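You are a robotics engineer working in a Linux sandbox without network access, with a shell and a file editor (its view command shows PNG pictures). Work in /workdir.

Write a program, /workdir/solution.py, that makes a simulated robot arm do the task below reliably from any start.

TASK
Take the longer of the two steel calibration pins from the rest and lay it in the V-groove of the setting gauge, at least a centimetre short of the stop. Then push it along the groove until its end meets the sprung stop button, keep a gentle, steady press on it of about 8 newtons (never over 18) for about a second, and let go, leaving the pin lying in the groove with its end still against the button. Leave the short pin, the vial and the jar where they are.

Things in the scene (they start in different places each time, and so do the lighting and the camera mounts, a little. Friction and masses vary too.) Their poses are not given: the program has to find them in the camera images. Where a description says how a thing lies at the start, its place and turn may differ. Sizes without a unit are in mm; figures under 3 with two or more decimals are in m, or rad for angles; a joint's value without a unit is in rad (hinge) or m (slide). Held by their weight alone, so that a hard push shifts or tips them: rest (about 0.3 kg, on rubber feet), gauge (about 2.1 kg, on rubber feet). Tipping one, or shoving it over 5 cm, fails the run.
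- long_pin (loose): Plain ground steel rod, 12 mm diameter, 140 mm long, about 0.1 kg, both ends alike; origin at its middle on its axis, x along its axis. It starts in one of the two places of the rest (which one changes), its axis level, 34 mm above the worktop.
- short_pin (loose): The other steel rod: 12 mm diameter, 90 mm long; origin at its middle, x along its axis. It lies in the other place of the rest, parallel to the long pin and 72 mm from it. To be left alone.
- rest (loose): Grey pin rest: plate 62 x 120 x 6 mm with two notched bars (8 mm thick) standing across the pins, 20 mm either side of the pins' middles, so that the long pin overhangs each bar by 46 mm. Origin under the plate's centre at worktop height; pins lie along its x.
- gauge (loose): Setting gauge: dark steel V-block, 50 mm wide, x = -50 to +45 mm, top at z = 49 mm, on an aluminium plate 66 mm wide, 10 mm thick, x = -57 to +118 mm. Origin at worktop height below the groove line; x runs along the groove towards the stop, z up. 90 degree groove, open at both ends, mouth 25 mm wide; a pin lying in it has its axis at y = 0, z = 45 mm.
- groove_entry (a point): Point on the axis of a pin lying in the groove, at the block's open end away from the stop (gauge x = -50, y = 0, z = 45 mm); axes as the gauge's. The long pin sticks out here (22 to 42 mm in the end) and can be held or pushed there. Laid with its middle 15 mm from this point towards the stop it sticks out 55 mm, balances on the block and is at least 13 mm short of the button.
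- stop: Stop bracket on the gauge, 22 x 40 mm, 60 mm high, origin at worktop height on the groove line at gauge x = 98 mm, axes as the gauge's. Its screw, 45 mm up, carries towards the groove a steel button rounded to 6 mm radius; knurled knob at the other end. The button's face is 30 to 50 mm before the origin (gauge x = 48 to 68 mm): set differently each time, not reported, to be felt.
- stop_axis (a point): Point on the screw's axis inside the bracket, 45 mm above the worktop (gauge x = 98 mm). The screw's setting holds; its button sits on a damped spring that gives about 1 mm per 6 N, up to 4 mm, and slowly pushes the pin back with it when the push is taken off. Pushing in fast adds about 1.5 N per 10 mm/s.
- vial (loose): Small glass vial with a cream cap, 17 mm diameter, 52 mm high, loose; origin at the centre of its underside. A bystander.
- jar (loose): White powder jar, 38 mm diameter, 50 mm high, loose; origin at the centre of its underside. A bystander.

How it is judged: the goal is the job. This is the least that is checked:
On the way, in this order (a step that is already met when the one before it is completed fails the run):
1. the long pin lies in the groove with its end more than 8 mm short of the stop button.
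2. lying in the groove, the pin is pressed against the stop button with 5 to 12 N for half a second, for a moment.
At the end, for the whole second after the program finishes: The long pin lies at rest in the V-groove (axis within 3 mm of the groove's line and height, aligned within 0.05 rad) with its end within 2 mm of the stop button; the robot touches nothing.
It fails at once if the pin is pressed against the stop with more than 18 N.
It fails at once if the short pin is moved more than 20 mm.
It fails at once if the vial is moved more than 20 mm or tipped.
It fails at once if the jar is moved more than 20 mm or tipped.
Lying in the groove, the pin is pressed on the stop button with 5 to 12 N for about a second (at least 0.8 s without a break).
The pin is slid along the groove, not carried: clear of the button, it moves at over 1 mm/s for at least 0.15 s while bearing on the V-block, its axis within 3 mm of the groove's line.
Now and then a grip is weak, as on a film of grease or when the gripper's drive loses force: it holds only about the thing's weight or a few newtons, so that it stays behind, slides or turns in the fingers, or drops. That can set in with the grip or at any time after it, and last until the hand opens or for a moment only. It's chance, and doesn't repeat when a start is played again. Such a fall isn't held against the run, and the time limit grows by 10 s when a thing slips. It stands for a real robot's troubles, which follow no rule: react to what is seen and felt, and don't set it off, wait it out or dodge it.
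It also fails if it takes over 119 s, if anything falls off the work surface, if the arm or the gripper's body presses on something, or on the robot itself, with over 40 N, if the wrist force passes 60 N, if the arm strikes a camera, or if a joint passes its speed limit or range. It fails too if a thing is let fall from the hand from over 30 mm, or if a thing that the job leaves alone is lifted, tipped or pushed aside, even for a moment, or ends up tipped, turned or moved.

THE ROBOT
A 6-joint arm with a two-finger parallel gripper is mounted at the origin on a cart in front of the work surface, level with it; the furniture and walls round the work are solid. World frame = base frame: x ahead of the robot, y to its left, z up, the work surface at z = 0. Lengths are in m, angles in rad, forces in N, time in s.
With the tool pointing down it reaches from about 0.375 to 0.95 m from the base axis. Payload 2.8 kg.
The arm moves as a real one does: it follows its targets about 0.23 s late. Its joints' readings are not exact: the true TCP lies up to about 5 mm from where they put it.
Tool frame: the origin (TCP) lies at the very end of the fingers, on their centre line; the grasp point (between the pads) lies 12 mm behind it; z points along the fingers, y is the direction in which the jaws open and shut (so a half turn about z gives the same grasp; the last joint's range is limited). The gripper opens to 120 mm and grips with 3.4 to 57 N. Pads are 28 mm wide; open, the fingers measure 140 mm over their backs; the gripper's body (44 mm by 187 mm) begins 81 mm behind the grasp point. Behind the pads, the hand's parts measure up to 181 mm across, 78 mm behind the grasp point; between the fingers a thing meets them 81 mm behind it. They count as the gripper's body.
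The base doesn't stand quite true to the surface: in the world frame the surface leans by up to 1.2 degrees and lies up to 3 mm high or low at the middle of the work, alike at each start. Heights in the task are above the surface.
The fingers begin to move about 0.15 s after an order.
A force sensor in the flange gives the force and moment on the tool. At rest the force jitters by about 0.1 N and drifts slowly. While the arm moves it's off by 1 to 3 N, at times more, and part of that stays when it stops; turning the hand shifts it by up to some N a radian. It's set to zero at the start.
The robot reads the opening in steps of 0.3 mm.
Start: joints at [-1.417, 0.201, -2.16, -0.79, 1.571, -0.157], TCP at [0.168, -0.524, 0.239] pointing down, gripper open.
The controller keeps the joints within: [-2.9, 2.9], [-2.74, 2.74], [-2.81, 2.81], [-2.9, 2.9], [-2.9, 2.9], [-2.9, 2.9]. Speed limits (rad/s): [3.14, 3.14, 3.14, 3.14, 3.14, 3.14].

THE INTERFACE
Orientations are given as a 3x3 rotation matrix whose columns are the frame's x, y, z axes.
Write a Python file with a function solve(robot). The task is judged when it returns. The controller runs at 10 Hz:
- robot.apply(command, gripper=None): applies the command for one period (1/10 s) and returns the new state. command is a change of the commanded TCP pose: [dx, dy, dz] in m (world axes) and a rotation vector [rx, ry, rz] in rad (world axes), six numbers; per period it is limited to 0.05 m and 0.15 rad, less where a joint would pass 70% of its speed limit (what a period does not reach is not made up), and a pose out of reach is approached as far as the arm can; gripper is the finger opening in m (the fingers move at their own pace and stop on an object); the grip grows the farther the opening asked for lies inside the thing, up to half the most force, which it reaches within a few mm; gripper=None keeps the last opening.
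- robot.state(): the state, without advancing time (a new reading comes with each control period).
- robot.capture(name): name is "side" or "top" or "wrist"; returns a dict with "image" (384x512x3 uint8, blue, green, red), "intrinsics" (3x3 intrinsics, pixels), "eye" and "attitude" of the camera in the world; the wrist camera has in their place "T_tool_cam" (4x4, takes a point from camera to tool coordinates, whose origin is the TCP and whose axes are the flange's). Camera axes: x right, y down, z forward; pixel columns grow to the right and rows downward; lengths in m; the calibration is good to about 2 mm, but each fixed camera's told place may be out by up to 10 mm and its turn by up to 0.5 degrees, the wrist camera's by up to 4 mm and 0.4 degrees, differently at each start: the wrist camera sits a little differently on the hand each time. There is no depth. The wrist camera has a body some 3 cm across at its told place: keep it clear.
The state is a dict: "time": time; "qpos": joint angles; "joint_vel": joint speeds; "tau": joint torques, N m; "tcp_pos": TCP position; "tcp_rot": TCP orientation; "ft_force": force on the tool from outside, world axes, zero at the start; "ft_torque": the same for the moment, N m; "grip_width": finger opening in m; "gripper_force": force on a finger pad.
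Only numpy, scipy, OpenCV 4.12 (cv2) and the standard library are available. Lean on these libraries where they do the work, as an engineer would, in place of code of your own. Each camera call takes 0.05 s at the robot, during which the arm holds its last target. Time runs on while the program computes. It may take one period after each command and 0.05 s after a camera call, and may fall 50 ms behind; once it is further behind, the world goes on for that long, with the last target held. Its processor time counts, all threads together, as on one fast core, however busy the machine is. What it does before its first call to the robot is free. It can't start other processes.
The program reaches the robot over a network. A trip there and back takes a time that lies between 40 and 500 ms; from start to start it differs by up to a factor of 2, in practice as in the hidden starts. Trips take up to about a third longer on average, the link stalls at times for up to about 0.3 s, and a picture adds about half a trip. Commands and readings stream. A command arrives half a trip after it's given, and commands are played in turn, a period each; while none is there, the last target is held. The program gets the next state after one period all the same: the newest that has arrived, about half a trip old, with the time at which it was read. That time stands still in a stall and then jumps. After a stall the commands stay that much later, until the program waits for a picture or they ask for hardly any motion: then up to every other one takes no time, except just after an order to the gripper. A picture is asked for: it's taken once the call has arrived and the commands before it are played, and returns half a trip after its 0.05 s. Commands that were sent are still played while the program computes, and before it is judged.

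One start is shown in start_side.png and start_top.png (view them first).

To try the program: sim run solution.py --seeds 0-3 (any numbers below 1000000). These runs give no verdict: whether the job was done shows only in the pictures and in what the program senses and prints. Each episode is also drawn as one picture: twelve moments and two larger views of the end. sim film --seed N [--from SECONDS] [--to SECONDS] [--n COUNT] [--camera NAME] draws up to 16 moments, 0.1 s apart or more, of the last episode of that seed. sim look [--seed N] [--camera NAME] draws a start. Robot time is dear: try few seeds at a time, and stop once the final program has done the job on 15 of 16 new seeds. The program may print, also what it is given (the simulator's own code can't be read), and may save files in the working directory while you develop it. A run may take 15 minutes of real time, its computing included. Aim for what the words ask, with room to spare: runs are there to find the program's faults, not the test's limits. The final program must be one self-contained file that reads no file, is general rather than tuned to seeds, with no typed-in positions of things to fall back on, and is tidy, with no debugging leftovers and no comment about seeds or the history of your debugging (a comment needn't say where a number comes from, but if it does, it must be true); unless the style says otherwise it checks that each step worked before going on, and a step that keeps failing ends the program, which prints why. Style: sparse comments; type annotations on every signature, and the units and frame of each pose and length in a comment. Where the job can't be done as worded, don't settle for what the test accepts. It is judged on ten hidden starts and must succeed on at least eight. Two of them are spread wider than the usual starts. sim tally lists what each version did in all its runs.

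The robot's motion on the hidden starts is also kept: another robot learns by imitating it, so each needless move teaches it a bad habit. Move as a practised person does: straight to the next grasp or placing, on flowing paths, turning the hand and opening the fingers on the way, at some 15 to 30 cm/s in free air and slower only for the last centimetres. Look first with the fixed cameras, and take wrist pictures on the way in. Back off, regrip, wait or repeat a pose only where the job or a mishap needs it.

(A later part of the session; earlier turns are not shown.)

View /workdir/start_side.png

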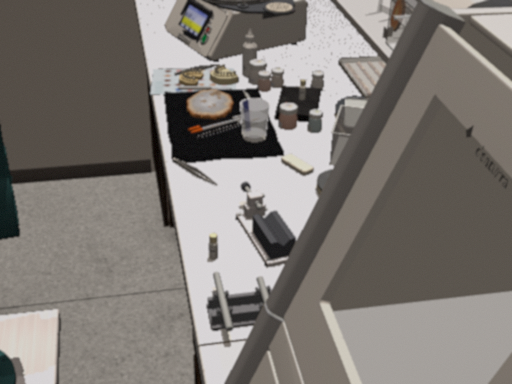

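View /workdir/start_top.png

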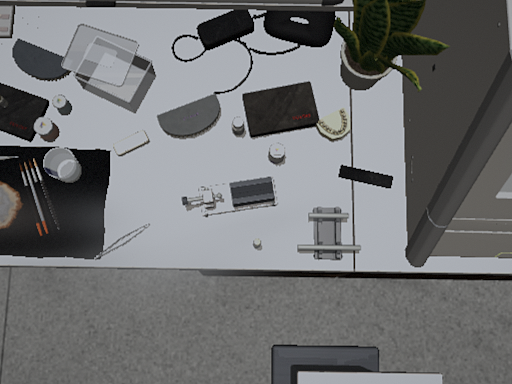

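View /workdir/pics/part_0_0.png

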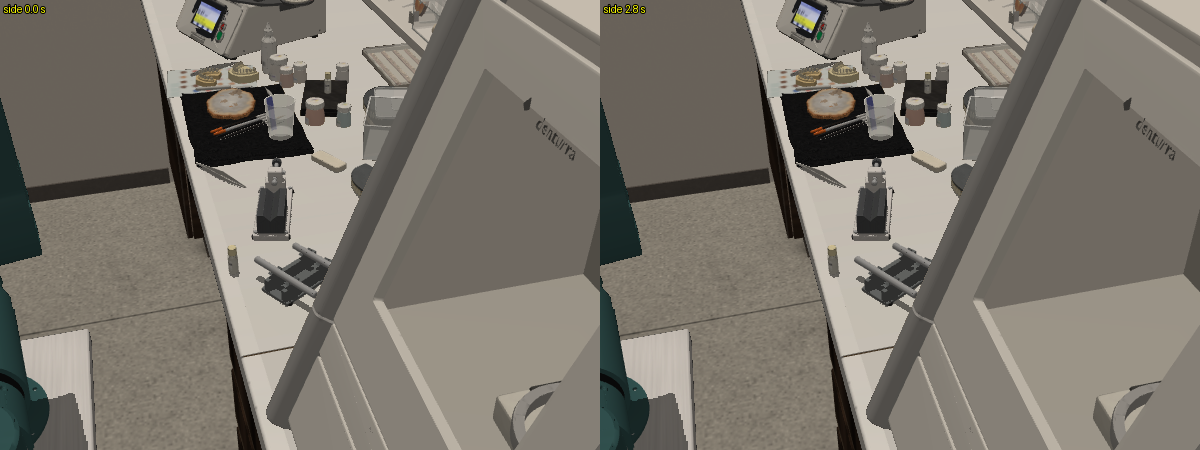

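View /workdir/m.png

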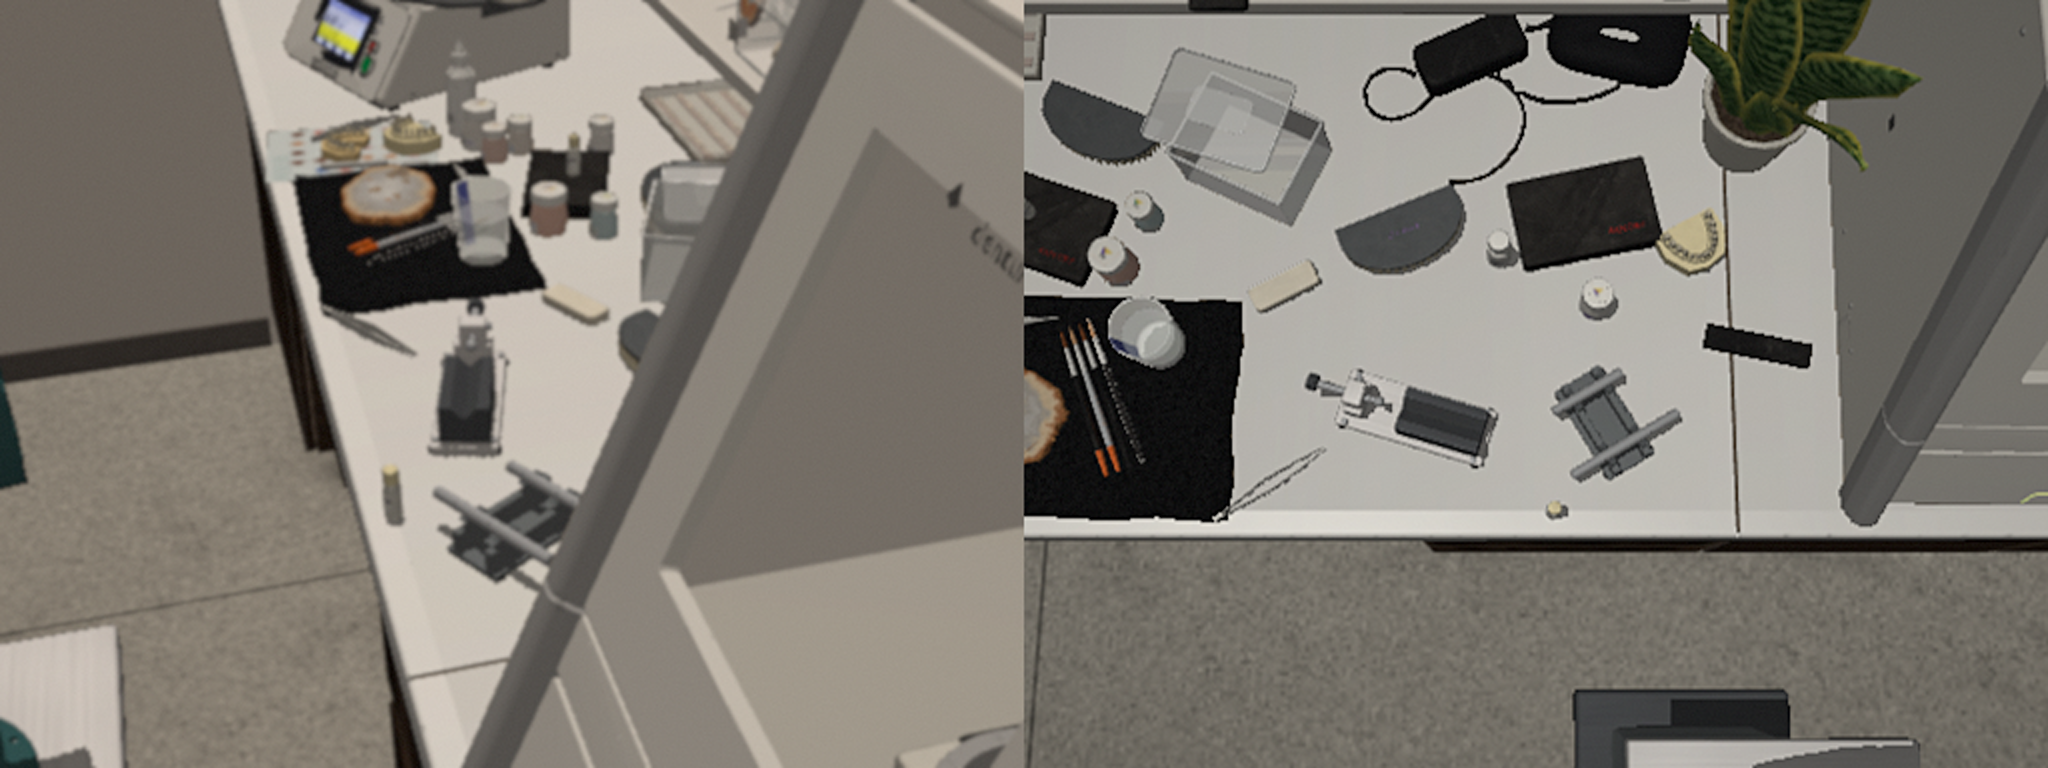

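```bash
cd /workdir; cat > t.py <<'E'
import cv2,numpy as np,pickle,glob
np.set_printoptions(precision=3,suppress=True)
o=pickle.load(open(sorted(glob.glob('d/cap*'))[0],'rb'))
def ray(c,u,v):
    d=c['attitude']@np.linalg.solve(c['intrinsics'],[u,v,1]);return c['eye'],d/np.linalg.norm(d)
def tri(a,b):
    A=0;B=0
    for e,d in (ray(o['side'],*a),ray(o['top'],*b)):
        P=np.eye(3)-np.outer(d,d);A=A+P;B=B+P@e
    return np.linalg.solve(A,B)
def pl(c,u,v,z=0):
    e,d=ray(c,u,v);return e+d*(z-e[2])/d[2]
print('ring',tri((282,302),(440,214)))
print('vial',tri((195,235),(265,255)))
print('bottom',pl(o['top'],419,255),pl(o['top'],419,262),pl(o['top'],408,200),pl(o['top'],403,70))
print('edge',pl(o['top'],250,269))
# post line: intersect planes
def plane(c,a,b):
    e,d=ray(c,*a);_,d2=ray(c,*b);n=np.cross(d,d2);return n,n@e
n1,c1=plane(o['side'],(247,384),(415,0));n2,c2=plane(o['top'],(419,255),(512,70))
for z in (0,.1,.2,.3,.4,.5,.6):
    print(np.linalg.solve([n1,n2,[0,0,1]],[c1,c2,z]))
for p in [(215,213),(290,211),(287,149),(365,173)]: print(pl(o['top'],*p,0.03))
E
python t.py
```

```text
ring [ 0.465 -0.109  0.169]
vial [0.398 0.239 0.05 ]
bottom [ 0.402 -0.112  0.   ] [ 0.386 -0.111 -0.   ] [ 0.529 -0.094  0.   ] [ 0.846 -0.101  0.   ]
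edge [0.374 0.271 0.   ]
[ 0.393 -0.107  0.   ]
[ 0.434 -0.106  0.1  ]
[ 0.475 -0.105  0.2  ]
[ 0.517 -0.104  0.3  ]
[ 0.558 -0.103  0.4  ]
[ 0.599 -0.102  0.5  ]
[ 0.64  -0.101  0.6  ]
[0.498 0.349 0.03 ]
[0.501 0.18  0.03 ]
[0.645 0.184 0.03 ]
[0.587 0.008 0.03 ]
```

```bash
cd /workdir; cat > ex.py <<'E'
import pickle, time, numpy as np
from scipy.spatial.transform import Rotation as Rot
from scipy.interpolate import CubicSpline
def down(y): return np.array([[np.cos(y),np.sin(y),0],[np.sin(y),-np.cos(y),0],[0,0,-1]])
def solve(robot):
    log=[];pics=[]
    s=robot.state(); p=s['tcp_pos'].copy(); R=s['tcp_rot'].copy(); yaw=np.arctan2(R[1,0],R[0,0])
    def step(pn,Rn,g=None):
        nonlocal p,R
        s=robot.apply(np.r_[pn-p,Rot.from_matrix(Rn@R.T).as_rotvec()],g);p=pn;R=Rn;log.append((p,R,g,s))
    def go(pts,y1,T,g=None,hold=6):
        nonlocal yaw
        P=np.array([p]+pts);d=np.r_[0,np.cumsum(np.linalg.norm(np.diff(P,axis=0),axis=1))]+np.arange(len(P))*1e-9
        c=CubicSpline(d/d[-1],P,bc_type='natural');n=int(T*10)
        for i in range(1,n+1):
            u=(1-np.cos(np.pi*i/n))/2
            step(c(u),down(yaw+(y1-yaw)*u),g)
        yaw=y1
        for i in range(hold): step(p,R,g)
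    def cap(n):
        a=robot.state();c=robot.capture(n);pics.append((n,c,a,robot.state(),len(log)))
    cap('top');cap('wrist')
    go([[.38,-.11,.29],[.46,.13,.2]],2.08,4.5,.12);cap('wrist')
    go([[.475,.135,.12]],2.08,1,.04);cap('wrist');cap('top')
    go([[.475,.135,.08]],2.08,1,.04);cap('wrist')
    go([[.48,.27,.14]],1.3,1.5,.012);cap('wrist')
    go([[.48,.27,.08]],1.3,1,.0);cap('wrist')
    d=np.array([np.cos(1.3),np.sin(1.3),0])
    for v,n in ((.015,10),(.002,25),(0,15),(-.005,10),(0,10)):
        for i in range(n): step(p+d*v/10,R)
    go([[.50,.36,.12]],1.3,1.2,.03);cap('wrist')
    go([[.50,.36,.12]],0,2,.08);cap('wrist')
    go([[.48,.22,.25]],0,1.5,.12);cap('wrist');cap('top');cap('side')
    pickle.dump((log,pics),open('d/ex.pkl','wb'))
E
sim run ex.py --seeds 0; python -c "
import pickle,cv2,numpy as np
log,pics=pickle.load(open('d/ex.pkl','rb'))
im=[c['image'] for n,c,*_ in pics]
im+= [im[0]*0]*(-len(im)%4)
cv2.imwrite('m.png',np.vstack([np.hstack(im[i:i+4]) for i in range(0,len(im),4)]))
np.set_printoptions(precision=2,suppress=True,linewidth=200)
from scipy.spatial.transform import Rotation as Rot
for i,(p,R,g,s) in enumerate(log):
  if i%2==0: print(i,round(s['time'],2),p*1e3,(s['tcp_pos']-p)*1e3,Rot.from_matrix(s['tcp_rot']@R.T).as_rotvec()*1e3,s['ft_force'],s['ft_torque']*100,round(s['grip_width']*1e3,1),round(s['gripper_force'],1))
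for n,c,a,b,k in pics: print(n,k,a['time'],b['time'],b['qpos'])
"
```

View /workdir/m.png

```text
seed 0: ran (33.3 s)
  peaks (forces smoothed over 0.04 s; joint_speed as a share of its limit): {'wrist_N': 0.88, 'joint_speed': 0.32}
seed 0 drawn, picture: /workdir/pics/film_3_0.png
1 run
0 0.95 [ 167.91 -518.48  234.68] [-0.43 -0.84 -0.15] [11.09  1.84 -4.08] [-0.24 -0.8   0.06] [-1.76  1.06 -0.82] 120.0 0.0
2 1.14 [ 171.53 -512.24  236.56] [-4.04 -7.08 -2.02] [ 11.05   2.   -36.48] [-0.04 -0.48 -0.16] [-1.83  0.4   0.15] 120.0 0.0
4 1.35 [ 178.69 -499.88  240.27] [-11.   -20.47  -4.34] [   5.77    1.22 -100.68] [-0.35  0.28 -1.28] [ 1.9   0.58 -0.07] 120.0 0.0
6 1.55 [ 189.24 -481.64  245.71] [-20.42 -38.05  -6.58] [  -6.59   -1.52 -178.83] [-0.55  0.27 -0.39] [0.62 2.6  0.55] 120.0 0.0
8 1.75 [ 202.94 -457.87  252.67] [-28.16 -53.48 -10.22] [ -10.96   -3.2  -254.44] [-0.33  0.7  -1.22] [0.87 2.73 0.69] 120.0 0.0
10 1.94 [ 219.47 -429.03  260.84] [-35.85 -69.91 -12.58] [ -17.77   -6.46 -330.65] [ 0.23 -0.11 -0.54] [1.11 4.22 0.64] 120.0 0.0
12 2.15 [ 238.38 -395.67  269.72] [-42.33 -82.11 -15.18] [ -16.69   -8.48 -394.44] [-2.49  0.81 -0.97] [2.02 6.55 0.29] 120.0 0.0
14 2.35 [ 259.13 -358.43  278.66] [-48.12 -93.73 -16.5 ] [ -15.64  -10.62 -454.5 ] [-2.14 -0.5  -1.13] [-1.59  9.47  0.03] 120.0 0.0
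16 2.55 [ 281.11 -318.01  286.84] [ -52.44 -103.66  -16.09] [ -14.15  -12.8  -505.71] [-3.23 -0.58 -0.37] [-0.65 10.71  0.68] 120.0 0.0
18 2.75 [ 303.61 -275.18  293.39] [ -55.1  -111.74  -13.61] [ -12.25  -14.92 -547.05] [-3.26  0.41 -1.68] [-2.62 15.99  1.84] 120.0 0.0
20 2.95 [ 325.94 -230.76  297.38] [ -55.98 -117.79   -8.92] [  -9.9   -16.79 -577.77] [-4.14 -1.31  0.8 ] [-3.92 17.48  3.85] 120.0 0.0
22 3.15 [ 347.41 -185.58  298.02] [ -55.08 -121.7    -2.05] [  -7.12  -18.26 -597.17] [-5.11 -1.94 -0.91] [-6.41 21.4   3.69] 120.0 0.0
24 3.35 [ 367.38 -140.51  294.72] [ -52.47 -123.42    6.73] [  -4.06  -19.19 -604.91] [-6.88 -5.58  0.2 ] [-12.18  22.62   5.2 ] 120.0 0.0
26 3.55 [385.37 -96.42 287.21] [ -48.38 -122.88   16.85] [  -0.87  -19.43 -600.85] [-5.99 -5.87 -1.73] [-14.5   24.14   7.39] 120.0 0.0
28 3.75 [401.15 -54.18 276.06] [ -43.44 -119.92   26.91] [   2.68  -17.88 -585.02] [-6.57 -5.77 -0.7 ] [-18.51  23.09   7.87] 120.0 0.0
30 3.94 [414.88 -14.64 262.74] [ -40.18 -115.72   36.84] [   5.63  -15.99 -567.1 ] [-6.99 -5.95 -1.6 ] [-23.06  21.94   7.89] 120.0 0.0
32 4.15 [426.69  21.39 248.69] [ -34.15 -106.85   42.16] [   7.62  -14.86 -519.63] [-5.5  -9.09 -0.67] [-24.58  20.63   8.22] 120.0 0.0
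34 4.35 [436.7   53.18 235.15] [-29.1  -97.64  44.01] [   9.26  -12.75 -471.4 ] [ -4.97 -10.3   -1.68] [-31.43  17.28   9.6 ] 120.0 0.0
36 4.54 [444.97  80.1  223.11] [-24.84 -87.99  43.29] [  10.31  -10.58 -421.75] [-3.44 -7.96 -0.91] [-31.27  14.45  10.69] 120.0 0.0
38 4.75 [451.47 101.61 213.22] [-22.03 -73.25  36.79] [  10.69   -3.68 -348.58] [ -4.2  -11.75   0.78] [-34.81  10.67  10.6 ] 120.0 0.0
40 4.94 [456.18 117.28 205.94] [-19.74 -60.1   30.17] [  10.47    1.78 -282.17] [ -2.17 -10.08   0.82] [-33.74  10.67  11.02] 120.0 0.0
42 5.14 [459.04 126.8  201.49] [-14.99 -44.7   23.56] [  10.33    2.93 -203.39] [ -4.36 -11.72  -2.95] [-36.56   5.57  11.78] 120.0 0.0
44 5.35 [460. 130. 200.] [ -8.07 -27.72  15.86] [  10.37    2.61 -117.07] [ -1.54 -10.4    1.15] [-35.06   4.92  11.26] 120.0 0.0
46 5.54 [460. 130. 200.] [ -3.02 -14.73   8.97] [ 10.7    4.27 -51.99] [ -1.41 -10.62   0.22] [-34.6    3.53   9.85] 120.0 0.0
48 5.75 [460. 130. 200.] [-0.33 -7.14  5.23] [ 10.82   4.52 -13.97] [ -0.78 -11.03   0.22] [-35.04   2.27  11.34] 120.0 0.0
50 5.94 [460. 130. 200.] [ 0.52 -5.03  4.36] [10.8   4.09 -3.12] [ -0.76 -10.87  -0.36] [-36.92   1.39  10.51] 120.0 0.0
52 6.64 [461.43 130.48 192.36] [-0.68 -4.85 11.7 ] [10.79  4.06  0.09] [ -0.86 -10.69  -0.25] [-35.63   0.54   9.6 ] 120.0 0.0
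54 6.86 [465.18 131.73 172.36] [-4.34 -6.08 31.7 ] [10.81  3.81  0.11] [ -1.23 -10.53  -0.28] [-34.2    2.51   9.76] 120.0 0.0
56 7.05 [469.82 133.27 147.64] [-7.12 -7.3  54.05] [11.    1.09  0.5 ] [ -1.41 -11.29   0.38] [-36.48   4.89  10.87] 89.1 0.0
58 7.25 [473.57 134.52 127.64] [-5.72 -7.57 63.06] [11.33 -3.65  1.73] [ -1.11 -10.6   -0.68] [-38.73  -0.41   9.41] 42.8 0.0
60 7.45 [475. 135. 120.] [-3.56 -6.77 48.84] [11.2  -1.27  3.68] [-1.21 -9.92 -0.19] [-37.24   1.85   9.72] 40.1 0.0
62 7.66 [475. 135. 120.] [ 0.55 -5.38 25.38] [11.1   0.29  3.27] [ -1.32 -10.73  -0.27] [-35.36   0.91   9.8 ] 40.1 0.0
64 7.85 [475. 135. 120.] [ 1.8  -4.62 10.66] [10.93  2.41  1.88] [ -0.46 -10.48   0.16] [-34.76   2.04  10.27] 40.1 0.0
66 8.06 [475. 135. 120.] [ 1.45 -4.35  5.69] [10.88  2.75  0.92] [ -0.71 -10.34  -0.16] [-35.3    1.46  10.21] 40.1 0.0
68 9.24 [475.   135.   116.18] [ 0.76 -4.36  7.89] [10.78  4.03  0.1 ] [ -1.27 -10.67   0.37] [-36.22   3.62   8.84] 40.1 0.0
70 9.45 [475.   135.   106.18] [ 0.76 -4.36 17.87] [10.77  4.06  0.09] [ -1.1  -10.65   0.41] [-36.38   2.41   9.53] 40.1 0.0
72 9.65 [475.   135.    93.82] [ 1.01 -4.33 28.72] [10.82  3.17  0.14] [ -0.97 -11.58   0.63] [-37.52   3.65  10.89] 40.1 0.0
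74 9.85 [475.   135.    83.82] [ 0.96 -4.34 31.87] [10.79  3.63  0.12] [ -0.81 -10.55   1.01] [-36.86   1.45  10.8 ] 40.1 0.0
76 10.05 [475. 135.  80.] [ 0.87 -4.35 24.79] [10.75  4.31  0.09] [-1.45 -9.41 -0.23] [-33.65   3.67   9.86] 40.1 0.0
78 10.25 [475. 135.  80.] [ 0.77 -4.36 13.75] [10.71  4.75  0.1 ] [ -1.99 -10.45   0.13] [-37.1    1.04  10.45] 40.1 0.0
80 10.44 [475. 135.  80.] [ 0.7  -4.37  6.87] [10.7   4.75  0.09] [-1.31 -9.69 -0.01] [-34.39   2.73   9.58] 40.1 0.0
82 10.65 [475. 135.  80.] [ 0.88 -4.35  4.74] [10.79  3.84  0.11] [ -0.84 -10.51   0.4 ] [-36.37   1.62   9.73] 40.1 0.0
84 11.35 [475.22 140.84  82.59] [  0.56 -10.19   1.49] [10.83  3.81 33.84] [ -1.29 -10.41   0.04] [-37.2    2.69   9.51] 40.1 0.0
86 11.54 [475.83 157.33  89.93] [ -0.05 -26.69  -5.84] [ 11.01   3.31 128.8 ] [ -1.22 -10.6   -0.18] [-35.49   3.98   9.09] 40.1 0.0
88 11.75 [476.73 181.64 100.73] [ -1.71 -48.28 -16.66] [ 11.07   2.72 250.68] [ -0.74 -12.11   0.06] [-39.78   2.54  11.32] 15.0 0.0
90 11.95 [477.76 209.56 113.14] [ -6.21 -65.63 -27.37] [ 11.59  10.01 347.89] [  0.31 -11.91  -1.05] [-38.96   1.79  11.26] 11.9 0.0
92 12.15 [478.75 236.25 125.  ] [ -6.1  -72.89 -30.64] [ 11.41   8.12 389.04] [ -0.56 -11.29  -0.81] [-38.2    3.57  10.65] 11.9 0.0
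94 12.35 [479.52 257.11 134.27] [ -5.82 -69.14 -29.2 ] [ 11.     6.61 367.48] [-2.23 -9.6  -0.71] [-35.13   9.5   10.91] 11.9 0.0
96 12.55 [479.95 268.52 139.34] [ -5.19 -54.09 -22.77] [ 10.64   5.34 281.34] [-3.88 -8.79  0.96] [-33.64   9.63  10.99] 11.9 0.0
98 12.74 [480. 270. 140.] [ -4.48 -32.52 -13.41] [ 10.44   4.6  158.45] [-4.5  -9.97  0.71] [-30.41  12.36   9.92] 11.9 0.0
100 12.94 [480. 270. 140.] [ -4.06 -15.23  -5.89] [10.44  4.22 60.37] [-4.58 -9.8  -0.17] [-31.22  15.44  10.91] 11.9 0.0
102 13.15 [480. 270. 140.] [-3.31 -7.13 -1.65] [10.47  3.87 14.3 ] [-4.25 -9.54 -0.61] [-29.95  14.67  10.11] 11.9 0.0
104 13.85 [480.   270.   138.53] [ 0.68 -4.42  5.44] [10.54 -4.51  0.03] [-5.32 -9.16 -0.38] [-30.25  17.13   9.27] 11.9 0.0
106 14.06 [480.   270.   127.63] [ 0.73 -4.39 16.4 ] [10.51 -4.6   0.06] [-5.48 -8.96 -0.27] [-30.44  16.69   9.64] 11.9 0.0
108 14.25 [480. 270. 110.] [ 0.74 -4.39 34.04] [10.47 -4.62  0.06] [-5.51 -9.03 -0.11] [-30.4   17.23  10.61] 6.1 0.0
110 14.45 [480.   270.    92.37] [ 2.4  -3.79 48.56] [11.96 -9.05  0.16] [-5.24 -9.31 -0.05] [-32.71  17.01  10.26] 0.3 0.0
112 14.65 [480.   270.    81.47] [ 3.9  -3.26 45.02] [ 12.39 -10.19   0.13] [-4.82 -9.33  0.27] [-30.65  13.09   9.07] 0.3 0.0
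114 14.85 [480. 270.  80.] [ 1.69 -4.01 27.13] [10.66 -5.18  0.17] [-5.41 -9.11 -0.63] [-31.18  16.52   9.34] 0.3 0.0
116 15.06 [480. 270.  80.] [ 0.98 -4.27 11.96] [10.22 -3.97  0.14] [-5.35 -8.94  0.49] [-31.42  17.42  11.09] 0.3 0.0
118 15.26 [480. 270.  80.] [ 0.9  -4.3   5.88] [10.41 -4.54  0.15] [-5.13 -9.33  0.03] [-31.21  17.09   9.74] 0.3 0.0
120 15.95 [480.4  271.45  80.  ] [ 0.37 -5.78  4.11] [10.5  -4.75  0.16] [-4.74 -8.97 -0.06] [-30.25  16.03  10.93] 0.3 0.0
122 16.15 [481.2  274.34  80.  ] [-0.45 -8.67  4.08] [10.49 -4.7   0.16] [-4.86 -9.19 -0.17] [-30.1   16.22   9.49] 0.3 0.0
124 16.36 [482.01 277.23  80.  ] [ -1.36 -11.55   3.87] [10.21 -4.39 -0.74] [-4.76 -9.5   0.07] [-32.78  16.15  10.05] 0.3 0.0
126 16.56 [482.81 280.12  80.  ] [ -3.59 -12.6    3.06] [ 9.83 -2.87 -0.1 ] [-4.97 -9.34 -0.43] [-30.83  16.73   9.33] 0.3 0.0
128 16.75 [483.61 283.01  80.  ] [ -1.71 -12.11   4.2 ] [11.16 -6.4   0.05] [-5.44 -8.81 -0.32] [-31.07  16.11  10.46] 0.3 0.0
130 16.96 [484.07 284.65  80.  ] [ -1.13 -10.67   4.09] [10.79 -5.24  0.1 ] [ -5.09 -10.07  -0.49] [-34.22  15.96  10.45] 0.3 0.0
132 17.16 [484.17 285.03  80.  ] [-0.34 -8.15  4.07] [10.69 -4.85  0.07] [-5.24 -9.05  0.38] [-31.94  17.    11.28] 0.3 0.0
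134 17.35 [484.28 285.42  80.  ] [ 0.24 -6.13  4.07] [10.7  -4.75  0.18] [-4.89 -9.68 -0.55] [-33.3   16.14  11.47] 0.3 0.0
136 17.56 [484.39 285.8   80.  ] [ 0.45 -5.65  4.05] [10.02 -4.83  0.11] [ -5.39 -10.3   -0.96] [-36.99  16.15  11.49] 0.3 0.0
138 17.76 [484.49 286.19  80.  ] [ 0.49 -5.53  4.05] [10.08 -4.78  0.06] [-5.68 -9.73 -0.71] [-34.65  17.56  11.02] 0.3 0.0
140 17.95 [484.6  286.57  80.  ] [ 0.51 -5.51  4.06] [10.09 -4.79  0.05] [-5.39 -9.29 -0.59] [-32.54  16.73  10.69] 0.3 0.0
142 18.14 [484.71 286.96  80.  ] [ 0.5  -5.51  4.06] [10.1  -4.79  0.08] [-5.15 -9.61 -0.13] [-32.83  16.42   8.96] 0.3 0.0
144 18.35 [484.81 287.34  80.  ] [ 0.51 -5.5   4.06] [10.09 -4.79  0.06] [-5.   -9.8  -0.59] [-33.51  16.21  10.73] 0.3 0.0
146 18.56 [484.92 287.73  80.  ] [ 0.51 -5.48  4.06] [10.1  -4.8   0.08] [-5.32 -9.79  0.01] [-33.29  16.75  10.81] 0.3 0.0
148 18.76 [485.03 288.11  80.  ] [ 0.51 -5.47  4.06] [10.11 -4.79  0.09] [-5.25 -9.51 -0.25] [-33.78  16.67   9.94] 0.3 0.0
150 18.96 [485.14 288.5   80.  ] [ 0.5  -5.47  4.06] [10.11 -4.78  0.1 ] [-4.82 -9.86 -0.25] [-32.89  15.47  10.33] 0.3 0.0
152 19.16 [485.24 288.89  80.  ] [ 0.51 -5.47  4.05] [10.12 -4.77  0.08] [-4.87 -9.7  -0.24] [-33.42  14.8   10.3 ] 0.3 0.0
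154 19.36 [485.35 289.27  80.  ] [ 0.51 -5.47  4.06] [10.12 -4.77  0.07] [-5.33 -9.72 -1.02] [-33.27  16.76  10.12] 0.3 0.0
156 19.56 [485.35 289.27  80.  ] [ 0.62 -5.08  4.07] [10.13 -4.79  0.1 ] [-4.5  -9.44 -0.19] [-31.74  14.9   10.5 ] 0.3 0.0
158 19.75 [485.35 289.27  80.  ] [ 0.71 -4.72  4.06] [10.13 -4.78  0.09] [-4.85 -9.32 -0.17] [-32.38  15.42  10.43] 0.3 0.0
160 19.96 [485.35 289.27  80.  ] [ 0.77 -4.51  4.06] [10.15 -4.78  0.1 ] [-4.75 -9.18  0.15] [-31.9   15.39  10.2 ] 0.3 0.0
162 20.16 [485.35 289.27  80.  ] [ 0.79 -4.47  4.06] [10.14 -4.78  0.08] [-4.52 -9.02 -0.08] [-30.63  15.81   9.28] 0.3 0.0
164 20.35 [485.35 289.27  80.  ] [ 0.79 -4.47  4.06] [10.14 -4.78  0.08] [-4.68 -9.08 -0.02] [-31.63  15.41   9.68] 0.3 0.0
166 20.56 [485.35 289.27  80.  ] [ 0.79 -4.47  4.06] [10.14 -4.79  0.06] [-4.67 -9.2   0.02] [-31.14  15.31  11.02] 0.3 0.0
168 20.75 [485.35 289.27  80.  ] [ 0.79 -4.46  4.07] [10.14 -4.79  0.08] [-4.54 -9.2   0.09] [-31.66  16.58   8.33] 0.3 0.0
170 20.96 [485.22 288.79  80.  ] [ 0.92 -3.98  4.06] [10.13 -4.77  0.08] [-4.56 -9.12  0.05] [-29.69  15.56   9.8 ] 0.3 0.0
172 21.15 [484.95 287.83  80.  ] [ 1.13 -2.88  4.06] [10.68 -4.56  0.1 ] [-4.55 -9.01 -0.08] [-31.71  14.97   9.5 ] 0.3 0.0
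174 21.34 [484.68 286.86  80.  ] [ 1.41 -1.92  4.06] [10.71 -4.56  0.08] [-4.78 -9.2   0.14] [-31.43  15.94   9.98] 0.3 0.0
176 21.55 [484.41 285.9   80.  ] [ 1.68 -0.96  4.07] [10.71 -4.57  0.07] [-5.12 -8.75  0.1 ] [-30.88  16.47   9.35] 0.3 0.0
178 21.76 [484.15 284.94  80.  ] [1.95 0.01 4.07] [10.7  -4.59  1.16] [-4.7  -8.6   0.22] [-29.88  15.48  10.33] 0.3 0.0
180 21.95 [484.01 284.45  80.  ] [ 0.33 -0.51  2.94] [ 9.49 -1.25  2.85] [-5.04 -8.59 -0.04] [-28.4   17.69   9.86] 0.3 0.0
182 22.14 [484.01 284.45  80.  ] [ 0.17 -2.76  2.55] [ 9.3  -1.09  1.02] [-4.51 -8.71 -0.01] [-30.11  15.8    9.36] 0.3 0.0
184 22.36 [484.01 284.45  80.  ] [ 0.01 -4.23  2.26] [ 9.32 -1.14  0.15] [-5.05 -8.23  0.02] [-29.54  15.35   9.5 ] 0.3 0.0
186 22.56 [484.01 284.45  80.  ] [ 0.57 -4.34  3.49] [10.24 -3.56  0.05] [-4.74 -9.1  -0.23] [-30.22  15.65   9.51] 0.3 0.0
188 22.76 [484.01 284.45  80.  ] [ 0.83 -4.29  3.99] [10.61 -4.51  0.07] [-5.17 -8.83 -0.34] [-31.61  16.44  10.64] 0.3 0.0
190 22.96 [484.28 285.74  80.68] [ 0.62 -5.56  3.44] [10.72 -4.78  0.09] [-5.13 -8.53 -0.51] [-29.87  15.04  10.16] 0.3 0.0
192 23.15 [486.35 295.52  85.86] [ -1.51 -15.37  -1.73] [10.74 -4.81  0.08] [-4.58 -8.63 -0.41] [-29.54  14.73   9.22] 0.3 0.0
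194 23.34 [489.94 312.45  94.82] [ -5.48 -32.44 -10.91] [10.49 -4.15  0.07] [-4.91 -8.51 -0.34] [-28.36  16.53   9.62] 3.7 0.0
196 23.56 [494.08 332.   105.18] [ -9.04 -49.53 -19.21] [ 9.9  -2.83 -3.57] [-4.11 -9.34 -0.83] [-34.65  16.58   9.85] 29.6 0.0
198 23.75 [497.66 348.94 114.14] [ -8.97 -52.33 -20.9 ] [10.81 -4.53 -1.67] [-5.73 -8.7  -0.26] [-31.6   16.13   9.61] 29.9 0.0
200 23.96 [499.73 358.71 119.32] [ -7.24 -42.63 -16.31] [11.15 -4.58  0.11] [-3.63 -9.27 -0.8 ] [-32.15  16.68   9.48] 29.9 0.0
202 24.15 [500. 360. 120.] [ -3.92 -26.3   -7.81] [11.4  -4.51  0.55] [-5.11 -8.58  0.42] [-29.11  15.23   9.81] 29.9 0.0
204 24.36 [500. 360. 120.] [ -1.   -11.99  -0.22] [11.57 -4.39  0.56] [-5.24 -9.09  0.22] [-30.2   15.45  10.31] 29.9 0.0
206 24.55 [500. 360. 120.] [ 0.2  -6.31  2.87] [10.76 -4.3   0.25] [-5.02 -8.59 -0.21] [-27.94  17.75  10.49] 29.9 0.0
208 25.24 [500. 360. 120.] [ 0.77 -4.48  4.03] [10.2  -4.73  8.04] [-5.32 -9.04 -0.11] [-31.05  17.24  10.74] 29.9 0.0
210 25.46 [500. 360. 120.] [ 0.77 -4.44  4.04] [10.06 -5.08 70.9 ] [-5.74 -8.9  -0.46] [-29.07  16.84  10.49] 29.9 0.0
212 25.65 [500. 360. 120.] [ 0.78 -4.44  4.06] [  9.77  -5.69 186.44] [-5.08 -9.07 -0.3 ] [-30.85  16.91  11.6 ] 36.0 0.0
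214 25.85 [500. 360. 120.] [ 0.73 -4.37  4.06] [  9.4   -6.33 315.78] [-5.26 -9.44 -0.03] [-31.38  17.14   9.87] 77.5 0.0
216 26.05 [500. 360. 120.] [ 0.62 -4.2   4.06] [  9.08  -6.85 423.25] [-5.85 -9.2   0.2 ] [-28.71  17.86  10.63] 79.9 0.0
218 26.26 [500. 360. 120.] [ 0.61 -4.32  4.05] [  7.05  -7.55 484.54] [-6.01 -8.32 -0.51] [-27.21  19.03   9.1 ] 79.9 0.0
220 26.46 [500. 360. 120.] [ 0.56 -4.34  4.05] [  5.13  -8.05 503.43] [-6.09 -7.51 -0.3 ] [-26.86  20.25  10.4 ] 79.9 0.0
222 26.65 [500. 360. 120.] [ 0.49 -4.37  4.05] [  3.16  -8.49 481.34] [-6.55 -5.56  0.02] [-20.6   22.86   9.16] 79.9 0.0
224 26.85 [500. 360. 120.] [ 0.41 -4.41  4.04] [  1.32  -8.92 404.31] [-8.69 -5.34 -0.66] [-18.2   24.46   8.34] 79.9 0.0
226 26.92 [500. 360. 120.] [ 0.4  -4.42  4.05] [  0.65  -9.13 404.49] [-6.59 -4.31 -0.77] [-16.79  22.38   6.  ] 79.9 0.0
228 27.26 [500. 360. 120.] [ 0.32 -4.45  4.06] [ -0.79 -10.04 148.11] [-5.45 -3.28 -0.85] [-11.79  19.54   5.7 ] 79.9 0.0
230 27.45 [500. 360. 120.] [ 0.28 -4.47  4.05] [ -1.09 -10.34  80.05] [-5.87 -3.08  0.46] [-9.22 19.98  5.69] 79.9 0.0
232 27.66 [500. 360. 120.] [ 1.   -4.17  4.61] [ -0.87 -12.03  26.32] [-6.1  -2.31 -0.27] [-8.02 21.6   4.55] 79.9 0.0
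234 28.38 [499.78 358.47 121.42] [ 1.18 -2.74  3.11] [ -1.27 -12.09   0.13] [-6.1  -2.81 -0.  ] [-8.75 21.27  4.59] 79.9 0.0
236 28.57 [498.09 346.63 132.41] [ 2.88  9.1  -7.87] [ -1.25 -12.13   0.07] [-5.58 -2.75  0.07] [-8.48 19.82  5.3 ] 79.9 0.0
238 28.77 [495.  325.  152.5] [  5.97  30.74 -27.95] [ -1.27 -12.13   0.09] [-6.2  -2.33 -0.1 ] [-6.89 20.92  4.38] 86.4 0.0
240 28.98 [491.05 297.32 178.21] [  9.45  55.64 -46.73] [  0.35 -14.96   3.88] [-4.7  -0.94  0.07] [-3.62 19.09  5.03] 119.0 0.0
242 29.18 [486.91 268.37 205.09] [ 10.76  65.54 -59.  ] [ -1.46 -12.33   1.69] [-5.54 -2.97 -0.74] [-5.25 20.01  4.32] 120.0 0.0
244 29.38 [483.31 243.16 228.49] [ 11.6   66.57 -59.91] [ -1.57 -13.04   0.69] [-6.31 -2.97 -0.16] [-6.82 21.54  5.  ] 120.0 0.0
246 29.58 [480.86 226.05 244.38] [ 10.41  55.86 -49.66] [ -1.78 -13.99   0.4 ] [-7.22 -1.65 -0.86] [-7.7  21.79  5.31] 120.0 0.0
248 29.78 [480. 220. 250.] [  7.47  34.83 -29.94] [ -2.05 -15.13   0.15] [-6.58 -0.39  1.09] [-5.55 21.86  6.19] 120.0 0.0
250 29.98 [480. 220. 250.] [  4.3   13.87 -10.42] [ -2.31 -16.13  -0.08] [-4.91 -1.33 -0.93] [-10.09  20.28   2.82] 120.0 0.0
252 30.15 [480. 220. 250.] [ 2.21  1.72 -0.38] [ -3.04 -14.61  -0.1 ] [-6.46 -2.59  0.53] [-7.9  19.63  4.7 ] 120.0 0.0
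254 30.38 [480. 220. 250.] [ 0.93 -3.56  3.14] [ -2.92 -11.67   0.1 ] [-5.29 -2.17 -0.97] [-8.3  19.99  3.01] 120.0 0.0
top 0 0.0 0.35 [-1.42  0.2  -2.17 -0.79  1.57 -0.16]
wrist 0 0.35 0.8417 [-1.42  0.2  -2.17 -0.79  1.57 -0.16]
wrist 51 5.9417 6.45 [ 0.08  0.13 -2.39 -0.95  1.58 -2.  ]
wrist 67 8.0583 8.5583 [ 0.09  0.41 -2.4  -1.24  1.58 -1.99]
top 67 8.5583 9.05 [ 0.09  0.41 -2.4  -1.24  1.58 -1.99]
wrist 83 10.65 11.15 [ 0.09  0.55 -2.41 -1.38  1.58 -1.99]
wrist 104 13.2417 13.7583 [ 0.34  0.43 -2.25 -1.11  1.58 -0.96]
wrist 120 15.35 15.8583 [ 0.34  0.6  -2.26 -1.29  1.58 -0.96]
wrist 208 24.65 25.1583 [ 0.47  0.57 -2.06 -1.07  1.58 -0.83]
wrist 234 27.75 28.2833 [ 0.48  0.57 -2.06 -1.07  1.56  0.48]
wrist 255 30.3833 30.875 [ 0.26  0.12 -2.21 -0.77  1.57  0.26]
top 255 30.875 31.3583 [ 0.26  0.12 -2.21 -0.77  1.57  0.26]
side 255 31.3583 31.85 [ 0.26  0.12 -2.21 -0.77  1.57  0.26]
```

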